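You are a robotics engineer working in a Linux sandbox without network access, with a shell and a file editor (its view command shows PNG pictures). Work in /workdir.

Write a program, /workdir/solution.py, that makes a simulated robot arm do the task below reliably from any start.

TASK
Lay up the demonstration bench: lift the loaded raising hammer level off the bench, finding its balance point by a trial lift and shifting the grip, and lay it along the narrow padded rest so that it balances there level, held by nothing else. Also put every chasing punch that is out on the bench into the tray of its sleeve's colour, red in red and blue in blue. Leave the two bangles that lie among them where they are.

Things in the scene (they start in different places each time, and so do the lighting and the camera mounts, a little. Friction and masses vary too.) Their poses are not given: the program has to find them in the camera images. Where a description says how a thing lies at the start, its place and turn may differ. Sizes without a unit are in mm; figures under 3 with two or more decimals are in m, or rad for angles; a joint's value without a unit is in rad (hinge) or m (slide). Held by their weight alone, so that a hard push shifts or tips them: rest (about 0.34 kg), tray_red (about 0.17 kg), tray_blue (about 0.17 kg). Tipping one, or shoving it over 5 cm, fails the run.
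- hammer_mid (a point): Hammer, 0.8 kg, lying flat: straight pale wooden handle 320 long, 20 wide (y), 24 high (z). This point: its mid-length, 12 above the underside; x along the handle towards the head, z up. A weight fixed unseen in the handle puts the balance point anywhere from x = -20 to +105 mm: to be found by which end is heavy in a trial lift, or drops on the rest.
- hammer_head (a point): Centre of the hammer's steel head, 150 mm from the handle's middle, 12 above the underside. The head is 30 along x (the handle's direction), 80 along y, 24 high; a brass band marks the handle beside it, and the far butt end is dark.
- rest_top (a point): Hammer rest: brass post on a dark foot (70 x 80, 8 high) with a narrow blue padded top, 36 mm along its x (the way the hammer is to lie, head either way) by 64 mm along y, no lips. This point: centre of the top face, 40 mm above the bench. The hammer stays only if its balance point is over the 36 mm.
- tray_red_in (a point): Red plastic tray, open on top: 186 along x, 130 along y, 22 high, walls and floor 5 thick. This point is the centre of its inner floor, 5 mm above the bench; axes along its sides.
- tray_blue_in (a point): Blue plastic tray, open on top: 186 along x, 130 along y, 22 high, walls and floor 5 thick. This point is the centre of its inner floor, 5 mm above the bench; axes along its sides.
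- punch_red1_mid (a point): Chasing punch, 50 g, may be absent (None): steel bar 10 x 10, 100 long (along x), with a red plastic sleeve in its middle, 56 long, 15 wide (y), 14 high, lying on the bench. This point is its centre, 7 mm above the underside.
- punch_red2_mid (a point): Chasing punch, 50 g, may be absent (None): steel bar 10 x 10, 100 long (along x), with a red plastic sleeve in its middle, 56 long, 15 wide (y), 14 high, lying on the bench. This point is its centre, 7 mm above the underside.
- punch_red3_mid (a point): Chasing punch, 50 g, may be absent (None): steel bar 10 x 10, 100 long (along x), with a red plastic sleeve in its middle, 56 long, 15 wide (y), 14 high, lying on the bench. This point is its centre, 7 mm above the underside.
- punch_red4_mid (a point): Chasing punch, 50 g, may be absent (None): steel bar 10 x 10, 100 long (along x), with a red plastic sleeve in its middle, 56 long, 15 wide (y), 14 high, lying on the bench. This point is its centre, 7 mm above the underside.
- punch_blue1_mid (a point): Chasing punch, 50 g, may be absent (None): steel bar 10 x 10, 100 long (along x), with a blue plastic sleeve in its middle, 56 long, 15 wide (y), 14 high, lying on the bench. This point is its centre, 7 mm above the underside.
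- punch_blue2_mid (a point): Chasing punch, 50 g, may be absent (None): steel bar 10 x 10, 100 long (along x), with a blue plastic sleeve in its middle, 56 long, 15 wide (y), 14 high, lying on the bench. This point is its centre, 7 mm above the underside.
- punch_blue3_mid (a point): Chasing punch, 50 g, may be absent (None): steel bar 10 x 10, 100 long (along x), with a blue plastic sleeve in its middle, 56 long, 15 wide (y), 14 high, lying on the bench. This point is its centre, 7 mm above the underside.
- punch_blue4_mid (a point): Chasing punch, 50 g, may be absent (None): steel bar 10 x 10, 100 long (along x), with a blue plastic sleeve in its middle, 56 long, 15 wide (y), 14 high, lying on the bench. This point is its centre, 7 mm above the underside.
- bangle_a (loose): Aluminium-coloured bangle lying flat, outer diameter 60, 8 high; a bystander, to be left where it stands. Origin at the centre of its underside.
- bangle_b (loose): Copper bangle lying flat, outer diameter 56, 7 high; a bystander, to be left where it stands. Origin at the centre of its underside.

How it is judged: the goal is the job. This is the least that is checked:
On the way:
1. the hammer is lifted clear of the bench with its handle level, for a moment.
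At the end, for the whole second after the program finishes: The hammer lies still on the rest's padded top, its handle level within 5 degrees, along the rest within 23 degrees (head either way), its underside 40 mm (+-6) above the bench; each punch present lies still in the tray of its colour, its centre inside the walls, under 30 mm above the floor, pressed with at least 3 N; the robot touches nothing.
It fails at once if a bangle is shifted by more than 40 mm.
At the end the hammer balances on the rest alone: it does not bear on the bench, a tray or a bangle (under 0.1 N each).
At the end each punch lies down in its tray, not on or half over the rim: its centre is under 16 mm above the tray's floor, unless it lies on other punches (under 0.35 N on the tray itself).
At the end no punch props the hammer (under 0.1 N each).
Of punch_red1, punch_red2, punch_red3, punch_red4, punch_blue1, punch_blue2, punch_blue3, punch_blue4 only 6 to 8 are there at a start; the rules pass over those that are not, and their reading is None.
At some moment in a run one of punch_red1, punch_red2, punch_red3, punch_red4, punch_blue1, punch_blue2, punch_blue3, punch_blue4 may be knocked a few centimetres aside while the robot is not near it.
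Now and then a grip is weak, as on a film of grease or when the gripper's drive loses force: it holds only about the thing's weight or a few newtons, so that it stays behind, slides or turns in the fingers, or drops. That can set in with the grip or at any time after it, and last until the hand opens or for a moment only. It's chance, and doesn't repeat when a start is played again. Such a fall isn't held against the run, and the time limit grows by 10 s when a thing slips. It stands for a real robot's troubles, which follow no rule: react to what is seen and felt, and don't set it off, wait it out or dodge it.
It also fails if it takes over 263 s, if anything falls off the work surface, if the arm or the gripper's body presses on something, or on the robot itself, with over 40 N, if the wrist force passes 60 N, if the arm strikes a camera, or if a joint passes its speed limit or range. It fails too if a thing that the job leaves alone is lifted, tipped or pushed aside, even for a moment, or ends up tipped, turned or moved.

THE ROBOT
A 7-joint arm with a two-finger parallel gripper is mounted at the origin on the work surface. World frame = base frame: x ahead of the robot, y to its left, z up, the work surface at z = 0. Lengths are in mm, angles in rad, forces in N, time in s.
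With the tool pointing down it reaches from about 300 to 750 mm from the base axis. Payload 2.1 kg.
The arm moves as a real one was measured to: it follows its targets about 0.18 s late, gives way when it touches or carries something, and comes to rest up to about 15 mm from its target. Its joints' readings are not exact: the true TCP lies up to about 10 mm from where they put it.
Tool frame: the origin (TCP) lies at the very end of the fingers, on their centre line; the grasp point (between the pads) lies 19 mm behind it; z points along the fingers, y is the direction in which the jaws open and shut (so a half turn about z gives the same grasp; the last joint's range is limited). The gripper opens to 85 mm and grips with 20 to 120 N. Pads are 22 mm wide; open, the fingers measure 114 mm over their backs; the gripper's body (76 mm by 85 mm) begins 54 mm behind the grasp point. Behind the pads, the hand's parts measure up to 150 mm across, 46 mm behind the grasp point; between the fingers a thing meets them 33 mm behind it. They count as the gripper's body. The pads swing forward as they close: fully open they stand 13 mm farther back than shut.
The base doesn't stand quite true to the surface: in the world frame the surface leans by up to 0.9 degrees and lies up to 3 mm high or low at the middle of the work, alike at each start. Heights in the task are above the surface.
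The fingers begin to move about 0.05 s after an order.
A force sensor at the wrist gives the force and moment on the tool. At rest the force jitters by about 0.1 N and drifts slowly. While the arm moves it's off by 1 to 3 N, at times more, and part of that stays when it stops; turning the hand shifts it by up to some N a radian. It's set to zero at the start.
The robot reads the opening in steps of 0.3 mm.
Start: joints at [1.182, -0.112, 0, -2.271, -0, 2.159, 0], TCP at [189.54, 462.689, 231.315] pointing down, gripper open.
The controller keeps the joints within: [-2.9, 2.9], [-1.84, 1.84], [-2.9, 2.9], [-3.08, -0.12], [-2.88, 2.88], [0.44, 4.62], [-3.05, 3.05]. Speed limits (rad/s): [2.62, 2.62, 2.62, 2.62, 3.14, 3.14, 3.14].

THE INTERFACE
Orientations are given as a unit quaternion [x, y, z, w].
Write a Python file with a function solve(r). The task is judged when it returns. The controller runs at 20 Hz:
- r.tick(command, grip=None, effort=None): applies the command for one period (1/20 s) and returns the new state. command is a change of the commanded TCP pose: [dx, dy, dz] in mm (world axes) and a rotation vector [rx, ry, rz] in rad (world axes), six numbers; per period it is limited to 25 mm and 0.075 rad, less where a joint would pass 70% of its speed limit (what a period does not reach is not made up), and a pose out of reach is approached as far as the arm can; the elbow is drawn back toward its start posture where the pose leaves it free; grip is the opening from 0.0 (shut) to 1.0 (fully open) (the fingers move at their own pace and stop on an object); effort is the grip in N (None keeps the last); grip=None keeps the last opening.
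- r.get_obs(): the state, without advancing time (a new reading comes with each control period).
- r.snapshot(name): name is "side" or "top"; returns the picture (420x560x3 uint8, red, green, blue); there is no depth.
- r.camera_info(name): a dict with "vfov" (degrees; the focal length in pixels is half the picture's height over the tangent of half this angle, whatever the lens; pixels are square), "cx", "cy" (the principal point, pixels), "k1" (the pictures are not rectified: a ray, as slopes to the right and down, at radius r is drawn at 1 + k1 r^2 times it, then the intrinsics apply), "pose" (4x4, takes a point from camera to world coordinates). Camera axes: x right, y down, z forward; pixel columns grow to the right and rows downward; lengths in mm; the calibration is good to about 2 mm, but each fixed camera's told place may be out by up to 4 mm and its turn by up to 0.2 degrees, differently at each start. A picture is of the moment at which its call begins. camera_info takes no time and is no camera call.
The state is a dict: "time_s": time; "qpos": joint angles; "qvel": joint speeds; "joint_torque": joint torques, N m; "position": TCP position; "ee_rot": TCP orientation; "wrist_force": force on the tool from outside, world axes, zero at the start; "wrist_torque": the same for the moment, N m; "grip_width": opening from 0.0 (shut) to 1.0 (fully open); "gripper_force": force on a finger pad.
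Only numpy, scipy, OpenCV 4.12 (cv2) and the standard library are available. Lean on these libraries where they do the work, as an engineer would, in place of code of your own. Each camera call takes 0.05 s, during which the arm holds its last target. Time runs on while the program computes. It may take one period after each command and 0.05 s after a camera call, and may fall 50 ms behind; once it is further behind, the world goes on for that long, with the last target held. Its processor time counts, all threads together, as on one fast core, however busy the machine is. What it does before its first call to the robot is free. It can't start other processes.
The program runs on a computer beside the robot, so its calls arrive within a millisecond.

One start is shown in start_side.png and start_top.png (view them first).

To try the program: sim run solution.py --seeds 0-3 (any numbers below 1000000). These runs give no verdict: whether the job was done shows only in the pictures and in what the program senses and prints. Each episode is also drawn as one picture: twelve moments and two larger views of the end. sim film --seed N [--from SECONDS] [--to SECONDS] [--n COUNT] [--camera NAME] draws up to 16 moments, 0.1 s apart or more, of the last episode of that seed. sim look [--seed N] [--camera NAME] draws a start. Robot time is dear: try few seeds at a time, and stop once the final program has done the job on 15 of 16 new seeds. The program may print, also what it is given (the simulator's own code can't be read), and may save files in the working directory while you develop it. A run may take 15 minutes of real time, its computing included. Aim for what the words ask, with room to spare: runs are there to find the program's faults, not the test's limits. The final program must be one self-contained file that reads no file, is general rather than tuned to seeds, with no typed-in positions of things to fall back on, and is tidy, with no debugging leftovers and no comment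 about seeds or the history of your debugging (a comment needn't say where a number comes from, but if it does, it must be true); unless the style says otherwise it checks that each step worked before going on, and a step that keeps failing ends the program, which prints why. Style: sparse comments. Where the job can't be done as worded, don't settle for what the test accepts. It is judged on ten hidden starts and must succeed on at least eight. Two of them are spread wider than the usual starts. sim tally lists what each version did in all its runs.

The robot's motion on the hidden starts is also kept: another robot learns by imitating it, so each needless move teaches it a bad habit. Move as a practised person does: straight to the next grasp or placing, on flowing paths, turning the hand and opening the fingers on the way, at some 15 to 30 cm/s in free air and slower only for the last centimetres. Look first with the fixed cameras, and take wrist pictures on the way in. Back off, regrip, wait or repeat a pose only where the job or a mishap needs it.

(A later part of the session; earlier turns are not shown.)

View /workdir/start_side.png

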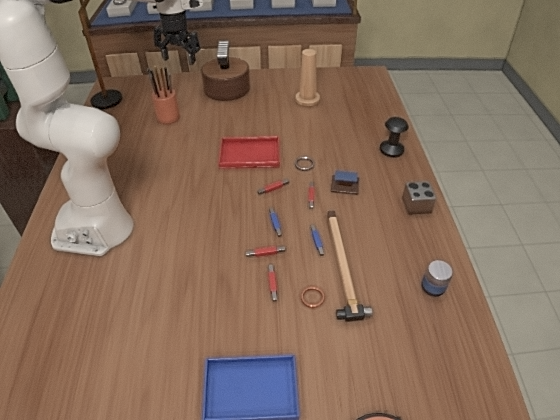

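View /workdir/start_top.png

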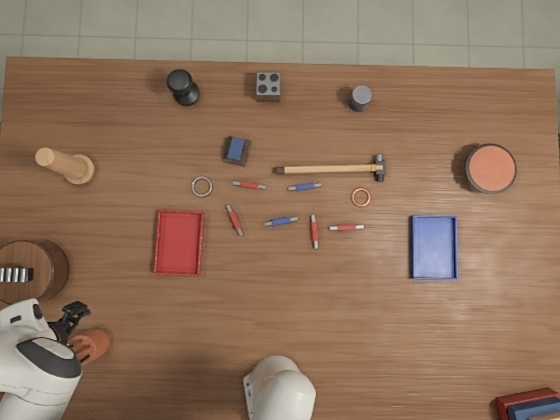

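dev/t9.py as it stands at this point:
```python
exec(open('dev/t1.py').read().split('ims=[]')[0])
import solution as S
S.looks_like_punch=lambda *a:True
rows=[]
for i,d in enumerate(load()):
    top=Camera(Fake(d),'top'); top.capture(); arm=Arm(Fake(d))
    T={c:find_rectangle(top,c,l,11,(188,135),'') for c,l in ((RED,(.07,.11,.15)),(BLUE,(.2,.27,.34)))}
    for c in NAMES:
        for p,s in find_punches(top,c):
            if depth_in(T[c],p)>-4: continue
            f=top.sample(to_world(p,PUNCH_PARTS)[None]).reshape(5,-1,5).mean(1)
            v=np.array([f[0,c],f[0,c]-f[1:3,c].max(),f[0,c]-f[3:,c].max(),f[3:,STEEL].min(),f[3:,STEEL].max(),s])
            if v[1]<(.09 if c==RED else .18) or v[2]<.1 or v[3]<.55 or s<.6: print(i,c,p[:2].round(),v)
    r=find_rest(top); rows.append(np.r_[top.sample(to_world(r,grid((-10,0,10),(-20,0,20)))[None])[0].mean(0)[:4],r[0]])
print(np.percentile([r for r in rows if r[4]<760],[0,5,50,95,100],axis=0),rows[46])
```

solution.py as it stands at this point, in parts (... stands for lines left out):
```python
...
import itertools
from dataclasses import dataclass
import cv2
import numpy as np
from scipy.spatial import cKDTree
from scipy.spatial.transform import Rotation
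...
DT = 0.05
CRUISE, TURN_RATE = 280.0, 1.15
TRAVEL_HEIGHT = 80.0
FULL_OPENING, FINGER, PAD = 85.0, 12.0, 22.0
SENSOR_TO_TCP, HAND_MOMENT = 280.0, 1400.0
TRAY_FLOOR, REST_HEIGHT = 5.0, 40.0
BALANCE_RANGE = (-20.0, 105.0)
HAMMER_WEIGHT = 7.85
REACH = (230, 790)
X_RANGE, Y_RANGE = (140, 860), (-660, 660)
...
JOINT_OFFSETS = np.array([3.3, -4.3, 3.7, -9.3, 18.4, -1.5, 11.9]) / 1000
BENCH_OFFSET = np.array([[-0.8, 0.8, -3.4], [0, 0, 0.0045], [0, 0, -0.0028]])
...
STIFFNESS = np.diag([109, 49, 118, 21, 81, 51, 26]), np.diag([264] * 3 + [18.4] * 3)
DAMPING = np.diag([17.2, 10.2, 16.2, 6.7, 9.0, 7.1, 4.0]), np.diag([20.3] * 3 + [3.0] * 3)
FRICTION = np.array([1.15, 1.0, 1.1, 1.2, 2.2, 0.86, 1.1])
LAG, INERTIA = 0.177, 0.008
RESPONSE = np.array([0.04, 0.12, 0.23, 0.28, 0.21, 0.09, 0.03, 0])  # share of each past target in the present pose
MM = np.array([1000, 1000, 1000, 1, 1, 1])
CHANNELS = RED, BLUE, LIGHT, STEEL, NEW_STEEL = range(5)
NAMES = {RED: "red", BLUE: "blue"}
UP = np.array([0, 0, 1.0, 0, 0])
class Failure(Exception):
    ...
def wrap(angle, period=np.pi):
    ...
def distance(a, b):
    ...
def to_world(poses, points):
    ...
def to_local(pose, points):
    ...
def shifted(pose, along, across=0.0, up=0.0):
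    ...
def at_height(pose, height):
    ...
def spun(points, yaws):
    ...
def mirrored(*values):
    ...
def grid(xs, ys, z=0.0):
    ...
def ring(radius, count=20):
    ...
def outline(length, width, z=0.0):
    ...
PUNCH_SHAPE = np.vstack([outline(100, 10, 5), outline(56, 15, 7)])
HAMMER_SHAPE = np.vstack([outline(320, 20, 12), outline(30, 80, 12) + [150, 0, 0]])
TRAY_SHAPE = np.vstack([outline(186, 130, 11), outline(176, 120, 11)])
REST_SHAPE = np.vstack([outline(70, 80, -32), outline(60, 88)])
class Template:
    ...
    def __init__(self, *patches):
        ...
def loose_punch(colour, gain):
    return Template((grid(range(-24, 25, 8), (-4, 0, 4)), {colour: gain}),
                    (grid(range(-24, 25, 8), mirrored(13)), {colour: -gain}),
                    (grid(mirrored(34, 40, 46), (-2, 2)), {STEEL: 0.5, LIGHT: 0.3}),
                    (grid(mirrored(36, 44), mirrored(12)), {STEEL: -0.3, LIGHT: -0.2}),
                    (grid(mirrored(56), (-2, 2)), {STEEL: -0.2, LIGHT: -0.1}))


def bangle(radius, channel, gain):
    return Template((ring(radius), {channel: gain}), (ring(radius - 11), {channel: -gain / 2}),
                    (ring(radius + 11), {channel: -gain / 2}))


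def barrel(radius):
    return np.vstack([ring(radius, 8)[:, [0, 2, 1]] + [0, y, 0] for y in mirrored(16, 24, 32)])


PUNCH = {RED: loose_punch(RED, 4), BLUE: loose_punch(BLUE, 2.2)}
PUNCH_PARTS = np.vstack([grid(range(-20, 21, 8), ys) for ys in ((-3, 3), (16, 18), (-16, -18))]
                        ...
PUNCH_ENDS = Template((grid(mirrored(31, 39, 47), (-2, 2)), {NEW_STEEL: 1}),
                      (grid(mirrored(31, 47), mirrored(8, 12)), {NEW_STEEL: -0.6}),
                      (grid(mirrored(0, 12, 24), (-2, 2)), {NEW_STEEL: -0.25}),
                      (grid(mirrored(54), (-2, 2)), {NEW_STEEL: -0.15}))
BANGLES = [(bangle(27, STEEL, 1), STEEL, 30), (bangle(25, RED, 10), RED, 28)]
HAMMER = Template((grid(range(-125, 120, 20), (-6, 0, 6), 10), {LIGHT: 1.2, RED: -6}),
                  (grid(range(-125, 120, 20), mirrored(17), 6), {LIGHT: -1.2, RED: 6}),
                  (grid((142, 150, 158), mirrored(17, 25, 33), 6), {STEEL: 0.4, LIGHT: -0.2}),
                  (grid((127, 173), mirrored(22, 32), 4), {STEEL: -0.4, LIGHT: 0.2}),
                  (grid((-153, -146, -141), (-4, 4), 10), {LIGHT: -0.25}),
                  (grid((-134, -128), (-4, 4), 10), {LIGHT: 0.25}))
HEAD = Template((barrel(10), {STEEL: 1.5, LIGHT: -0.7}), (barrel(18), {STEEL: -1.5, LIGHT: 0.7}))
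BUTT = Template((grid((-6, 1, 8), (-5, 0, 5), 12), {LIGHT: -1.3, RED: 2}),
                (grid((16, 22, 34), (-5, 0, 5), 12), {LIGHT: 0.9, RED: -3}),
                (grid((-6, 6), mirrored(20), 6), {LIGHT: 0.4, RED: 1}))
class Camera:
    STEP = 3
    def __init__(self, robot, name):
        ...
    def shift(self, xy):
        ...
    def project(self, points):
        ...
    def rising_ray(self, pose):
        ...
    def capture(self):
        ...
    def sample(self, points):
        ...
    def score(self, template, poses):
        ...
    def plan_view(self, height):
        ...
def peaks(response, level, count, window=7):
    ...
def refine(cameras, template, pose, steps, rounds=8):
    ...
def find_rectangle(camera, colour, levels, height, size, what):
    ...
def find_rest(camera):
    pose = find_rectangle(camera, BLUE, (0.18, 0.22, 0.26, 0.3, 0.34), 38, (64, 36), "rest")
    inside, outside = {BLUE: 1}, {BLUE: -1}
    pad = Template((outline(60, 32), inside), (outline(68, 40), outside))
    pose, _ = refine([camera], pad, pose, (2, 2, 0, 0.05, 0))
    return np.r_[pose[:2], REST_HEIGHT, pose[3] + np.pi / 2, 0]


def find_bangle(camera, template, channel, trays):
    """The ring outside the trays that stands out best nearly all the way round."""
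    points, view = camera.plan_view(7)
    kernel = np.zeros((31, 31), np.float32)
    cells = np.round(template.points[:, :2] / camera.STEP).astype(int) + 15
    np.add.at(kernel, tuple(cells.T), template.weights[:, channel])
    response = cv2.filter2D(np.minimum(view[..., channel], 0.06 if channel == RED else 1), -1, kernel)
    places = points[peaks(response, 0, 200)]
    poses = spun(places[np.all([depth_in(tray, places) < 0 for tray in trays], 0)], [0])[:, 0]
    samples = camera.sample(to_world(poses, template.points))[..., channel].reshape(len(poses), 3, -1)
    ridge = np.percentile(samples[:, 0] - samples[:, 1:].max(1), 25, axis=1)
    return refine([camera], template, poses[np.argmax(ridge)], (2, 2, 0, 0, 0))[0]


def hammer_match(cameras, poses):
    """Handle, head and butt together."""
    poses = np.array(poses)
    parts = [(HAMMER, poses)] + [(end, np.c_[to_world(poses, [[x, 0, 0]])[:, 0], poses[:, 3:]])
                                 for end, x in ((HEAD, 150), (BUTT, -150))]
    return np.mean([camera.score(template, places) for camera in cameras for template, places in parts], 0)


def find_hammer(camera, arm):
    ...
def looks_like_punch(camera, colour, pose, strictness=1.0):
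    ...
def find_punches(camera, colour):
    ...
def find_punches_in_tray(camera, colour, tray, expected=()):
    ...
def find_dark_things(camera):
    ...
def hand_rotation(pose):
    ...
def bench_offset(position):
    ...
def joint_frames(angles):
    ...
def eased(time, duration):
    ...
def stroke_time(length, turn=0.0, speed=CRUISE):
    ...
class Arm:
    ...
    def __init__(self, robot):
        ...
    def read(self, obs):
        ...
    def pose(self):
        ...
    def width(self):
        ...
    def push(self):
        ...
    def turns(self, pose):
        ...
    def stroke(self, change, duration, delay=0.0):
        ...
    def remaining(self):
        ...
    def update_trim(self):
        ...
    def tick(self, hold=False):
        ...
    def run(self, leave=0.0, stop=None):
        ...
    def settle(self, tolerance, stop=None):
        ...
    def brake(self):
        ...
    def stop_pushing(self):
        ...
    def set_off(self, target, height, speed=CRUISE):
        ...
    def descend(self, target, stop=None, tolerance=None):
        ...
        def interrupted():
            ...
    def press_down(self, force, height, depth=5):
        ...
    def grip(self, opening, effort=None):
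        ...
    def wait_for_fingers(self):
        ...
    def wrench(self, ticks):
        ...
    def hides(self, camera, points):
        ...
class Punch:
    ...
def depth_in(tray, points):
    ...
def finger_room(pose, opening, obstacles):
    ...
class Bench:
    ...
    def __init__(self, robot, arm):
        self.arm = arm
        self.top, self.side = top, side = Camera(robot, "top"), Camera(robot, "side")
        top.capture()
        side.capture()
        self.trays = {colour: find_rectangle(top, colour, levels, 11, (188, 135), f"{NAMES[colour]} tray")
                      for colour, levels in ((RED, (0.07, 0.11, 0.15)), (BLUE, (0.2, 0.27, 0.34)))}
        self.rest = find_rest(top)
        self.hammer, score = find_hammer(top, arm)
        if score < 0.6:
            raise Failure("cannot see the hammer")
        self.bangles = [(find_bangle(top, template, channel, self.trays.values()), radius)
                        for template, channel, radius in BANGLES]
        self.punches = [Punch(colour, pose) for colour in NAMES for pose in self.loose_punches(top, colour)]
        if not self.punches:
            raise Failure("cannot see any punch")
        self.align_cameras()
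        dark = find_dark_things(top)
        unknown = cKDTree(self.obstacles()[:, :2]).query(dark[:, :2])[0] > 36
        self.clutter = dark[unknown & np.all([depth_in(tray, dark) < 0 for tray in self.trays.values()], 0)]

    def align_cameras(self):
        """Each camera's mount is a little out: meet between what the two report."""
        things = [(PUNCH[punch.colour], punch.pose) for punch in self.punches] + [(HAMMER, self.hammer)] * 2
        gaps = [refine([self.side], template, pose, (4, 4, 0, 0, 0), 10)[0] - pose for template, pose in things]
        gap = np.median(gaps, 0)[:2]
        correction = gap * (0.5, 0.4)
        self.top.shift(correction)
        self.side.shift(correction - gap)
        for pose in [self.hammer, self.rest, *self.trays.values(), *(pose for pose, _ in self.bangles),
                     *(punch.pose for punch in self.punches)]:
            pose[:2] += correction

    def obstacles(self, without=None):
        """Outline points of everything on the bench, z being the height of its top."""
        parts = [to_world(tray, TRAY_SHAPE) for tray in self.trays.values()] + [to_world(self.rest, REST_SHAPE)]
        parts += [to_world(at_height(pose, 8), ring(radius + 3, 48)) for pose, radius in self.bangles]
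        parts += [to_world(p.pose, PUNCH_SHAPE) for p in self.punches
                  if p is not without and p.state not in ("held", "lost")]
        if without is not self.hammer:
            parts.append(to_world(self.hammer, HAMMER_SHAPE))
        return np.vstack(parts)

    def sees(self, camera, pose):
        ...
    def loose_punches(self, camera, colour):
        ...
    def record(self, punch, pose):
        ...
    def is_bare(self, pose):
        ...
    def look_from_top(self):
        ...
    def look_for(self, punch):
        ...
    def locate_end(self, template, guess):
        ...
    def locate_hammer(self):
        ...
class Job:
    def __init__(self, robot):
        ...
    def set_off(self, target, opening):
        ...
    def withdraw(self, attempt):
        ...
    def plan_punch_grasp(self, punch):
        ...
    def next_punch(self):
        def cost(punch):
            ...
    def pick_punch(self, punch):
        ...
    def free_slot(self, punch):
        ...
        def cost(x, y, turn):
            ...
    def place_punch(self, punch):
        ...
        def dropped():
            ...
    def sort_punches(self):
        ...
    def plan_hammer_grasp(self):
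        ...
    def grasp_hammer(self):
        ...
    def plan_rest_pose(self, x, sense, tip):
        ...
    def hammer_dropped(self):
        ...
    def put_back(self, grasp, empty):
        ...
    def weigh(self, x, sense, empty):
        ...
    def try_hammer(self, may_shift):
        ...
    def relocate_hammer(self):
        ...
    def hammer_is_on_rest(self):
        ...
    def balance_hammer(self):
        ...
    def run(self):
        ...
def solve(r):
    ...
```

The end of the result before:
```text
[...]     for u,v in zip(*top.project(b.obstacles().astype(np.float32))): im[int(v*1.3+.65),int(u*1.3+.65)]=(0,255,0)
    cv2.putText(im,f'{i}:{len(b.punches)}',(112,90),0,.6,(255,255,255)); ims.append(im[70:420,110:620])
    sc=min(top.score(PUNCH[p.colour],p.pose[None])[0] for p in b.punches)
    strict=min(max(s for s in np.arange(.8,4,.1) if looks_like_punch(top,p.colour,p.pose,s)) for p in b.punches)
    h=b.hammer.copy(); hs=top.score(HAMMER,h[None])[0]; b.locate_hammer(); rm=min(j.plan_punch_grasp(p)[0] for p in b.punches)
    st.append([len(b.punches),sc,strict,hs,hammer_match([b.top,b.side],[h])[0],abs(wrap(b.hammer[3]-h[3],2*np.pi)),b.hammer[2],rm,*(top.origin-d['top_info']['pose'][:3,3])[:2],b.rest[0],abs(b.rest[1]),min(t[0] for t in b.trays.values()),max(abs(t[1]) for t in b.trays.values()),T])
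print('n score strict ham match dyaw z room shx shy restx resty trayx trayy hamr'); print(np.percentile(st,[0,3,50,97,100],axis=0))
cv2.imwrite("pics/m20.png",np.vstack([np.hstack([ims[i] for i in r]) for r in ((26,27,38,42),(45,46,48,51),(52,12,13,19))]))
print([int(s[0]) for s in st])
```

```bash
cd /workdir; cat dev/t1.py; cat > dev/t9.py <<'E'
exec(open('dev/t1.py').read().split('ims=[]')[0])
tiles=[]
for i,d in enumerate(load()):
    b=Job(Fake(d)).bench
    row=[]
    for pose,r in b.bangles:
        x,y=np.meshgrid(np.arange(-45,45,1.2),np.arange(-45,45,1.2),indexing='ij')
        P=(np.dstack([x,y,0*x])+pose[:3]).astype(np.float32)
        row.append(cv2.remap(d['top'][0][...,::-1].copy(),*b.top.project(P),cv2.INTER_CUBIC))
    t=np.hstack(row); cv2.putText(t,str(i),(2,12),0,.4,(0,255,0)); tiles.append(t)
cv2.imwrite('pics/m21.png',np.vstack([np.hstack(tiles[k:k+8]+[0*tiles[0]]*(8-len(tiles[k:k+8]))) for k in range(0,len(tiles),8)]))
E
OMP_NUM_THREADS=1 python3 dev/t9.py
```

View /workdir/pics/m21.png

```text
import sys,time; sys.path.insert(0,'dev'); sys.path.insert(0,'.')
from common import *; from solution import *
class Fake:
    def __init__(s,d): s.d=d
    def camera_info(s,n): return s.d[n+'_info']
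    def snapshot(s,n): return s.d[n][0]
    def get_obs(s): return s.d['obs']
np.set_printoptions(precision=2,suppress=True,linewidth=200)
ims=[]
for i,d in enumerate(load()):
    t0=time.time(); j=Job(Fake(d)); t1=time.time(); top=j.top
    im=cv2.resize(d['top'][0][...,::-1],None,fx=2,fy=2,interpolation=cv2.INTER_CUBIC)
    for u,v in zip(*top.project(j.obstacles(None).astype(np.float32))): im[int(v*2+1),int(u*2+1)]=(0,255,0)
    j.look(top); t2=time.time()
    j.look(top); t3=time.time()
    print(i,len(j.punches),np.diff([t0,t1,t2,t3]),'min',min(s for c in NAMES for _,s in find_punches(top,c)).round(2),'side',sum(len(find_punches(j.side,c)) for c in NAMES),'room',np.sort([j.plan_punch_grasp(p)[0] for p in j.punches])[:3],'h',np.array([j.finger_room(shifted(j.hammer,x,up=-8),40,j.obstacles(j.hammer)) for x in (-20,42,105)]),j.rest[[0,1,3]])
    ims.append(im[120:600,200:920])
for k in (0,9): cv2.imwrite(f'pics/m{k}.png',np.vstack([np.hstack(ims[i:i+3]) for i in range(k,k+9,3)]))
```

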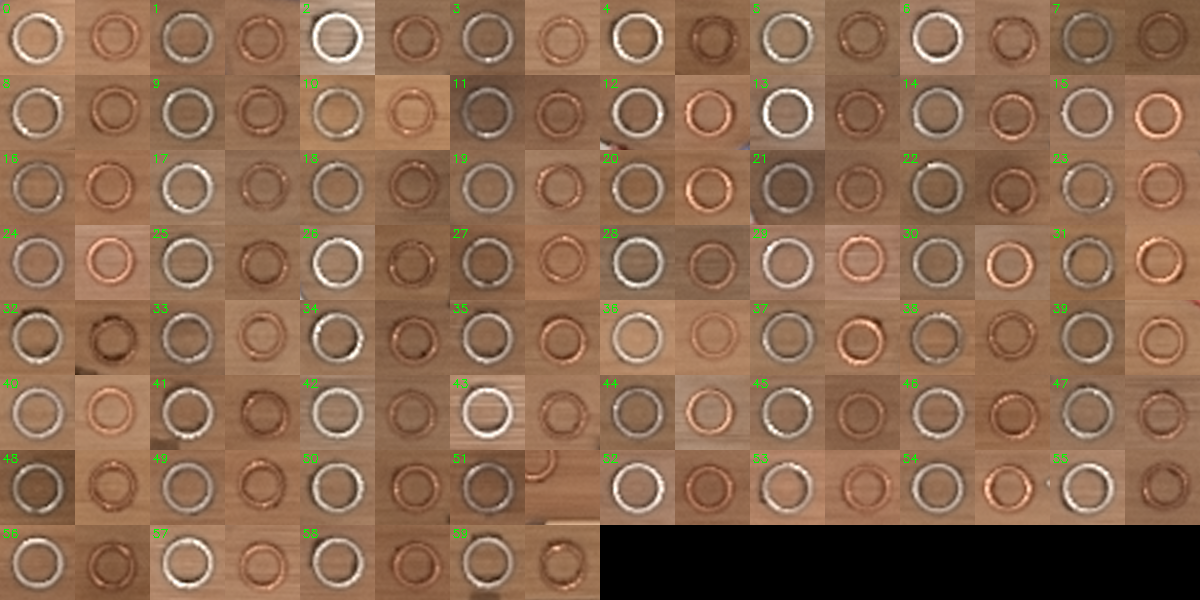

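```bash
cd /workdir; python3 - <<'E'
s=open('solution.py').read()
old="    response = cv2.filter2D(np.minimum(view[..., channel], 0.06 if channel == RED else 1), -1, kernel)\n"
new="""    detail = cv2.morphologyEx(view[..., channel].copy(), cv2.MORPH_TOPHAT, np.ones((7, 7)))
    response = cv2.filter2D(np.minimum(detail, 0.04 if channel == RED else 1), -1, kernel)
"""
assert old in s
open('solution.py','w').write(s.replace(old,new))
E
cat > dev/t10.py <<'E'
exec(open('dev/t1.py').read().split('ims=[]')[0])
out=[]
for i,d in enumerate(load()):
    b=Job(Fake(d)).bench; camera=b.top; row=[]
    for (template,channel,_),(pose,_) in zip(BANGLES,b.bangles):
        points, view = camera.plan_view(7)
        kernel = np.zeros((31, 31), np.float32)
        cells = np.round(template.points[:, :2] / camera.STEP).astype(int) + 15
        np.add.at(kernel, tuple(cells.T), template.weights[:, channel])
        detail = cv2.morphologyEx(view[..., channel].copy(), cv2.MORPH_TOPHAT, np.ones((7, 7)))
        response = cv2.filter2D(np.minimum(detail, 0.04 if channel == RED else 1), -1, kernel)
        places = points[peaks(response, 0, 200)]
        poses = spun(places[np.all([depth_in(tray, places) < 0 for tray in b.trays.values()], 0)], [0])[:, 0]
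        samples = camera.sample(to_world(poses, template.points))[..., channel].reshape(len(poses), 3, -1)
        ridge = np.percentile(samples[:, 0] - samples[:, 1:].max(1), 25, axis=1)
        near=np.hypot(*(poses[:,:2]-pose[:2]).T)<10
        row+=[np.argmax(near),ridge[near].max()*100 if near.any() else -9,ridge[~near].max()*100]
    out.append(row)
print(np.percentile(out,[0,3,50,97,100],axis=0))
E
OMP_NUM_THREADS=1 python3 dev/t10.py;OMP_NUM_THREADS=1 python3 dev/t9.py
```

View /workdir/pics/m21.png

```text
[[  0.    18.37  -0.65   0.    -0.11  -0.07]
 [  0.    21.18  -0.53   0.     0.09  -0.05]
 [  0.    28.91   0.05   0.     1.02   0.04]
 [  0.    37.81   4.15  13.28   1.89   0.51]
 [  0.    39.71   4.83 109.     1.98   0.59]]
```

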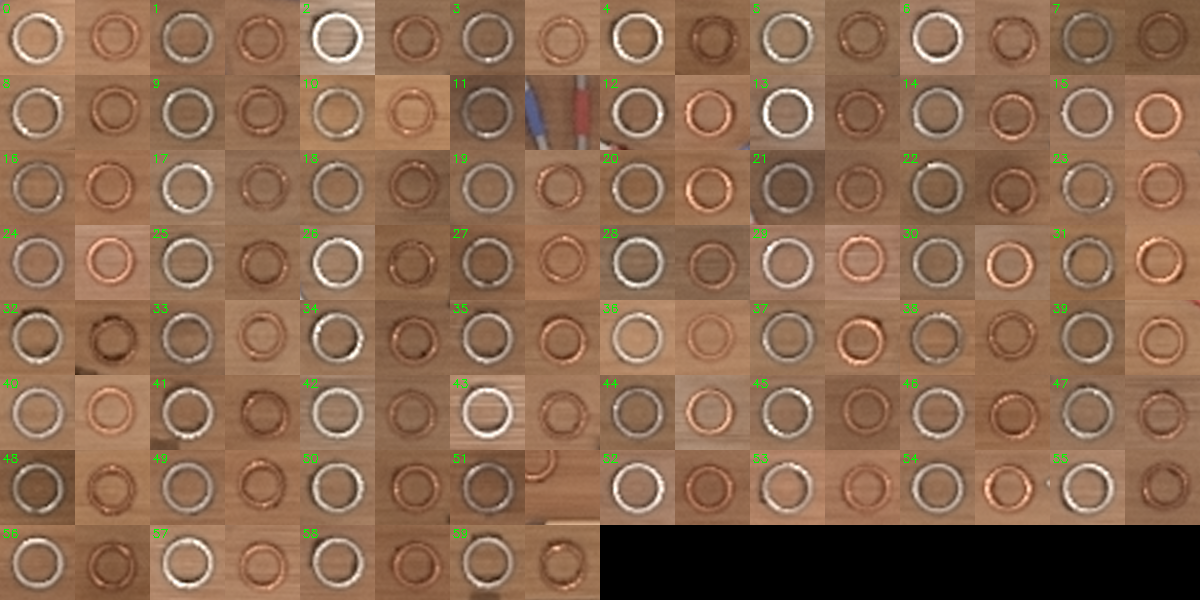

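```bash
cd /workdir; python3 - <<'E'
import re
s=open('solution.py').read()
a=s.index("def find_bangle("); b=s.index("def hammer_match")
s=s[:a]+'''def find_bangles(camera):
    """Centres of the two rings whose edges face outward best all the way round."""
    points, view = camera.plan_view(6)
    shade = view[..., LIGHT] + 3 * view[..., RED]
    slope = cv2.Sobel(shade, -1, 0, 1, ksize=1) + 1j * cv2.Sobel(shade, -1, 1, 0, ksize=1)
    facing = slope ** 2 / (np.abs(slope) ** 2 + 0.06 ** 2)
    x, y = np.mgrid[-12:13, -12:13] * camera.STEP
    kernel = np.exp(2j * np.arctan2(y, x) - ((np.hypot(x, y) - 26) / 6) ** 2)
    response = sum(cv2.filter2D(np.float32(part(facing)), -1, part(kernel)) for part in (np.real, np.imag))
    return list(spun(points[peaks(response, 0, 2, 21)], [0])[:, 0])


'''+s[b:]
a=s.index("def bangle("); b=s.index("def barrel")
s=s[:a]+s[b:]
s=re.sub(r"BANGLES = .*\n","",s)
s=s.replace('''[(find_bangle(top, template, channel, self.trays.values()), radius)
                        for template, channel, radius in BANGLES]''','find_bangles(top)')
s=s.replace('''*self.trays.values(), *(pose for pose, _ in self.bangles),
                     *(punch.pose for punch in self.punches)]:''','''*self.trays.values(), *self.bangles, *(p.pose for p in self.punches)]:''')
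s=s.replace("ring(radius + 3, 48)) for pose, radius in self.bangles]","ring(33, 48)) for pose in self.bangles]")
open('solution.py','w').write(s)
E
sed -i 's/for pose,r in b.bangles/for pose in b.bangles/' dev/t9.py
cat > dev/t10.py <<'E'
exec(open('dev/t1.py').read().split('ims=[]')[0])
out=[]
for i,d in enumerate(load()):
    camera=Camera(Fake(d),'top'); camera.capture(); row=[]
    for w,e in ((3,.06),(3,.04),(3,.1),(0,.06),(6,.08)):
        points, view = camera.plan_view(6)
        shade = view[..., LIGHT] + w * view[..., RED]
        slope = cv2.Sobel(shade, -1, 0, 1, ksize=1) + 1j * cv2.Sobel(shade, -1, 1, 0, ksize=1)
        facing = slope ** 2 / (np.abs(slope) ** 2 + e ** 2)
        x, y = np.mgrid[-12:13, -12:13] * camera.STEP
        kernel = np.exp(2j * np.arctan2(y, x) - ((np.hypot(x, y) - 26) / 6) ** 2)
        response = sum(cv2.filter2D(np.float32(part(facing)), -1, part(kernel)) for part in (np.real, np.imag))
        v=response[peaks(response,0,3,21)]; row+=[v[1],v[2],v[1]-v[2]]
    out.append(row)
print(np.percentile(out,[0,3,50,97,100],axis=0).round(0))
E
OMP_NUM_THREADS=1 python3 dev/t10.py;OMP_NUM_THREADS=1 python3 dev/t9.py; grep -n bangle dev/*.py | head
```

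View /workdir/pics/m21.png

```text
[[ 71.  60.   0.  79.  60.   0.  63.  50.   0.  81.  59.   1.  61.  58.   0.]
 [ 76.  60.   1.  81.  66.   0.  65.  52.   2.  87.  63.   3.  64.  60.   1.]
 [104.  76.  24. 112.  81.  25.  88.  65.  20. 108.  79.  31.  88.  68.  15.]
 [130. 103.  54. 137. 111.  56. 117.  89.  49. 133. 110.  54. 120.  90.  46.]
 [138. 106.  61. 143. 113.  62. 127.  95.  54. 139. 110.  57. 129.  97.  58.]]
dev/logged.py:127:def bangle(radius, channel, gain):
dev/logged.py:143:BANGLES = [(bangle(27, STEEL, 1), STEEL, 30), (bangle(25, RED, 10), RED, 28)]
dev/logged.py:258:def find_bangle(camera, template, channel, trays):
dev/logged.py:624:        self.bangles = [(find_bangle(top, template, channel, self.trays.values()), radius)
dev/logged.py:642:        for pose in [self.hammer, self.rest, *self.trays.values(), *(pose for pose, _ in self.bangles),
dev/logged.py:649:        parts += [to_world(at_height(pose, 8), ring(radius + 3, 48)) for pose, radius in self.bangles]
dev/logged.py:1076:        _pk.dump(dict(log=rec.log,shots=rec.shots,top_info=r.camera_info('top'),side_info=r.camera_info('side'),origins=(j.top.origin,j.side.origin),trays=j.trays,rest=j.rest,bangles=j.bangles,cal=JOINT_OFFSETS),open(f'/workdir/data/r{_tm.time():.3f}.pkl','wb'))
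dev/t9.py:6:    for pose in b.bangles:
dev/tail.py:30:        _pk.dump(dict(log=rec.log,shots=rec.shots,top_info=r.camera_info('top'),side_info=r.camera_info('side'),origins=(j.top.origin,j.side.origin),trays=j.trays,rest=j.rest,bangles=j.bangles,cal=JOINT_OFFSETS),open(f'/workdir/data/r{_tm.time():.3f}.pkl','wb'))
dev/v1.py:116:def bangle(radius, channel, gain):
```

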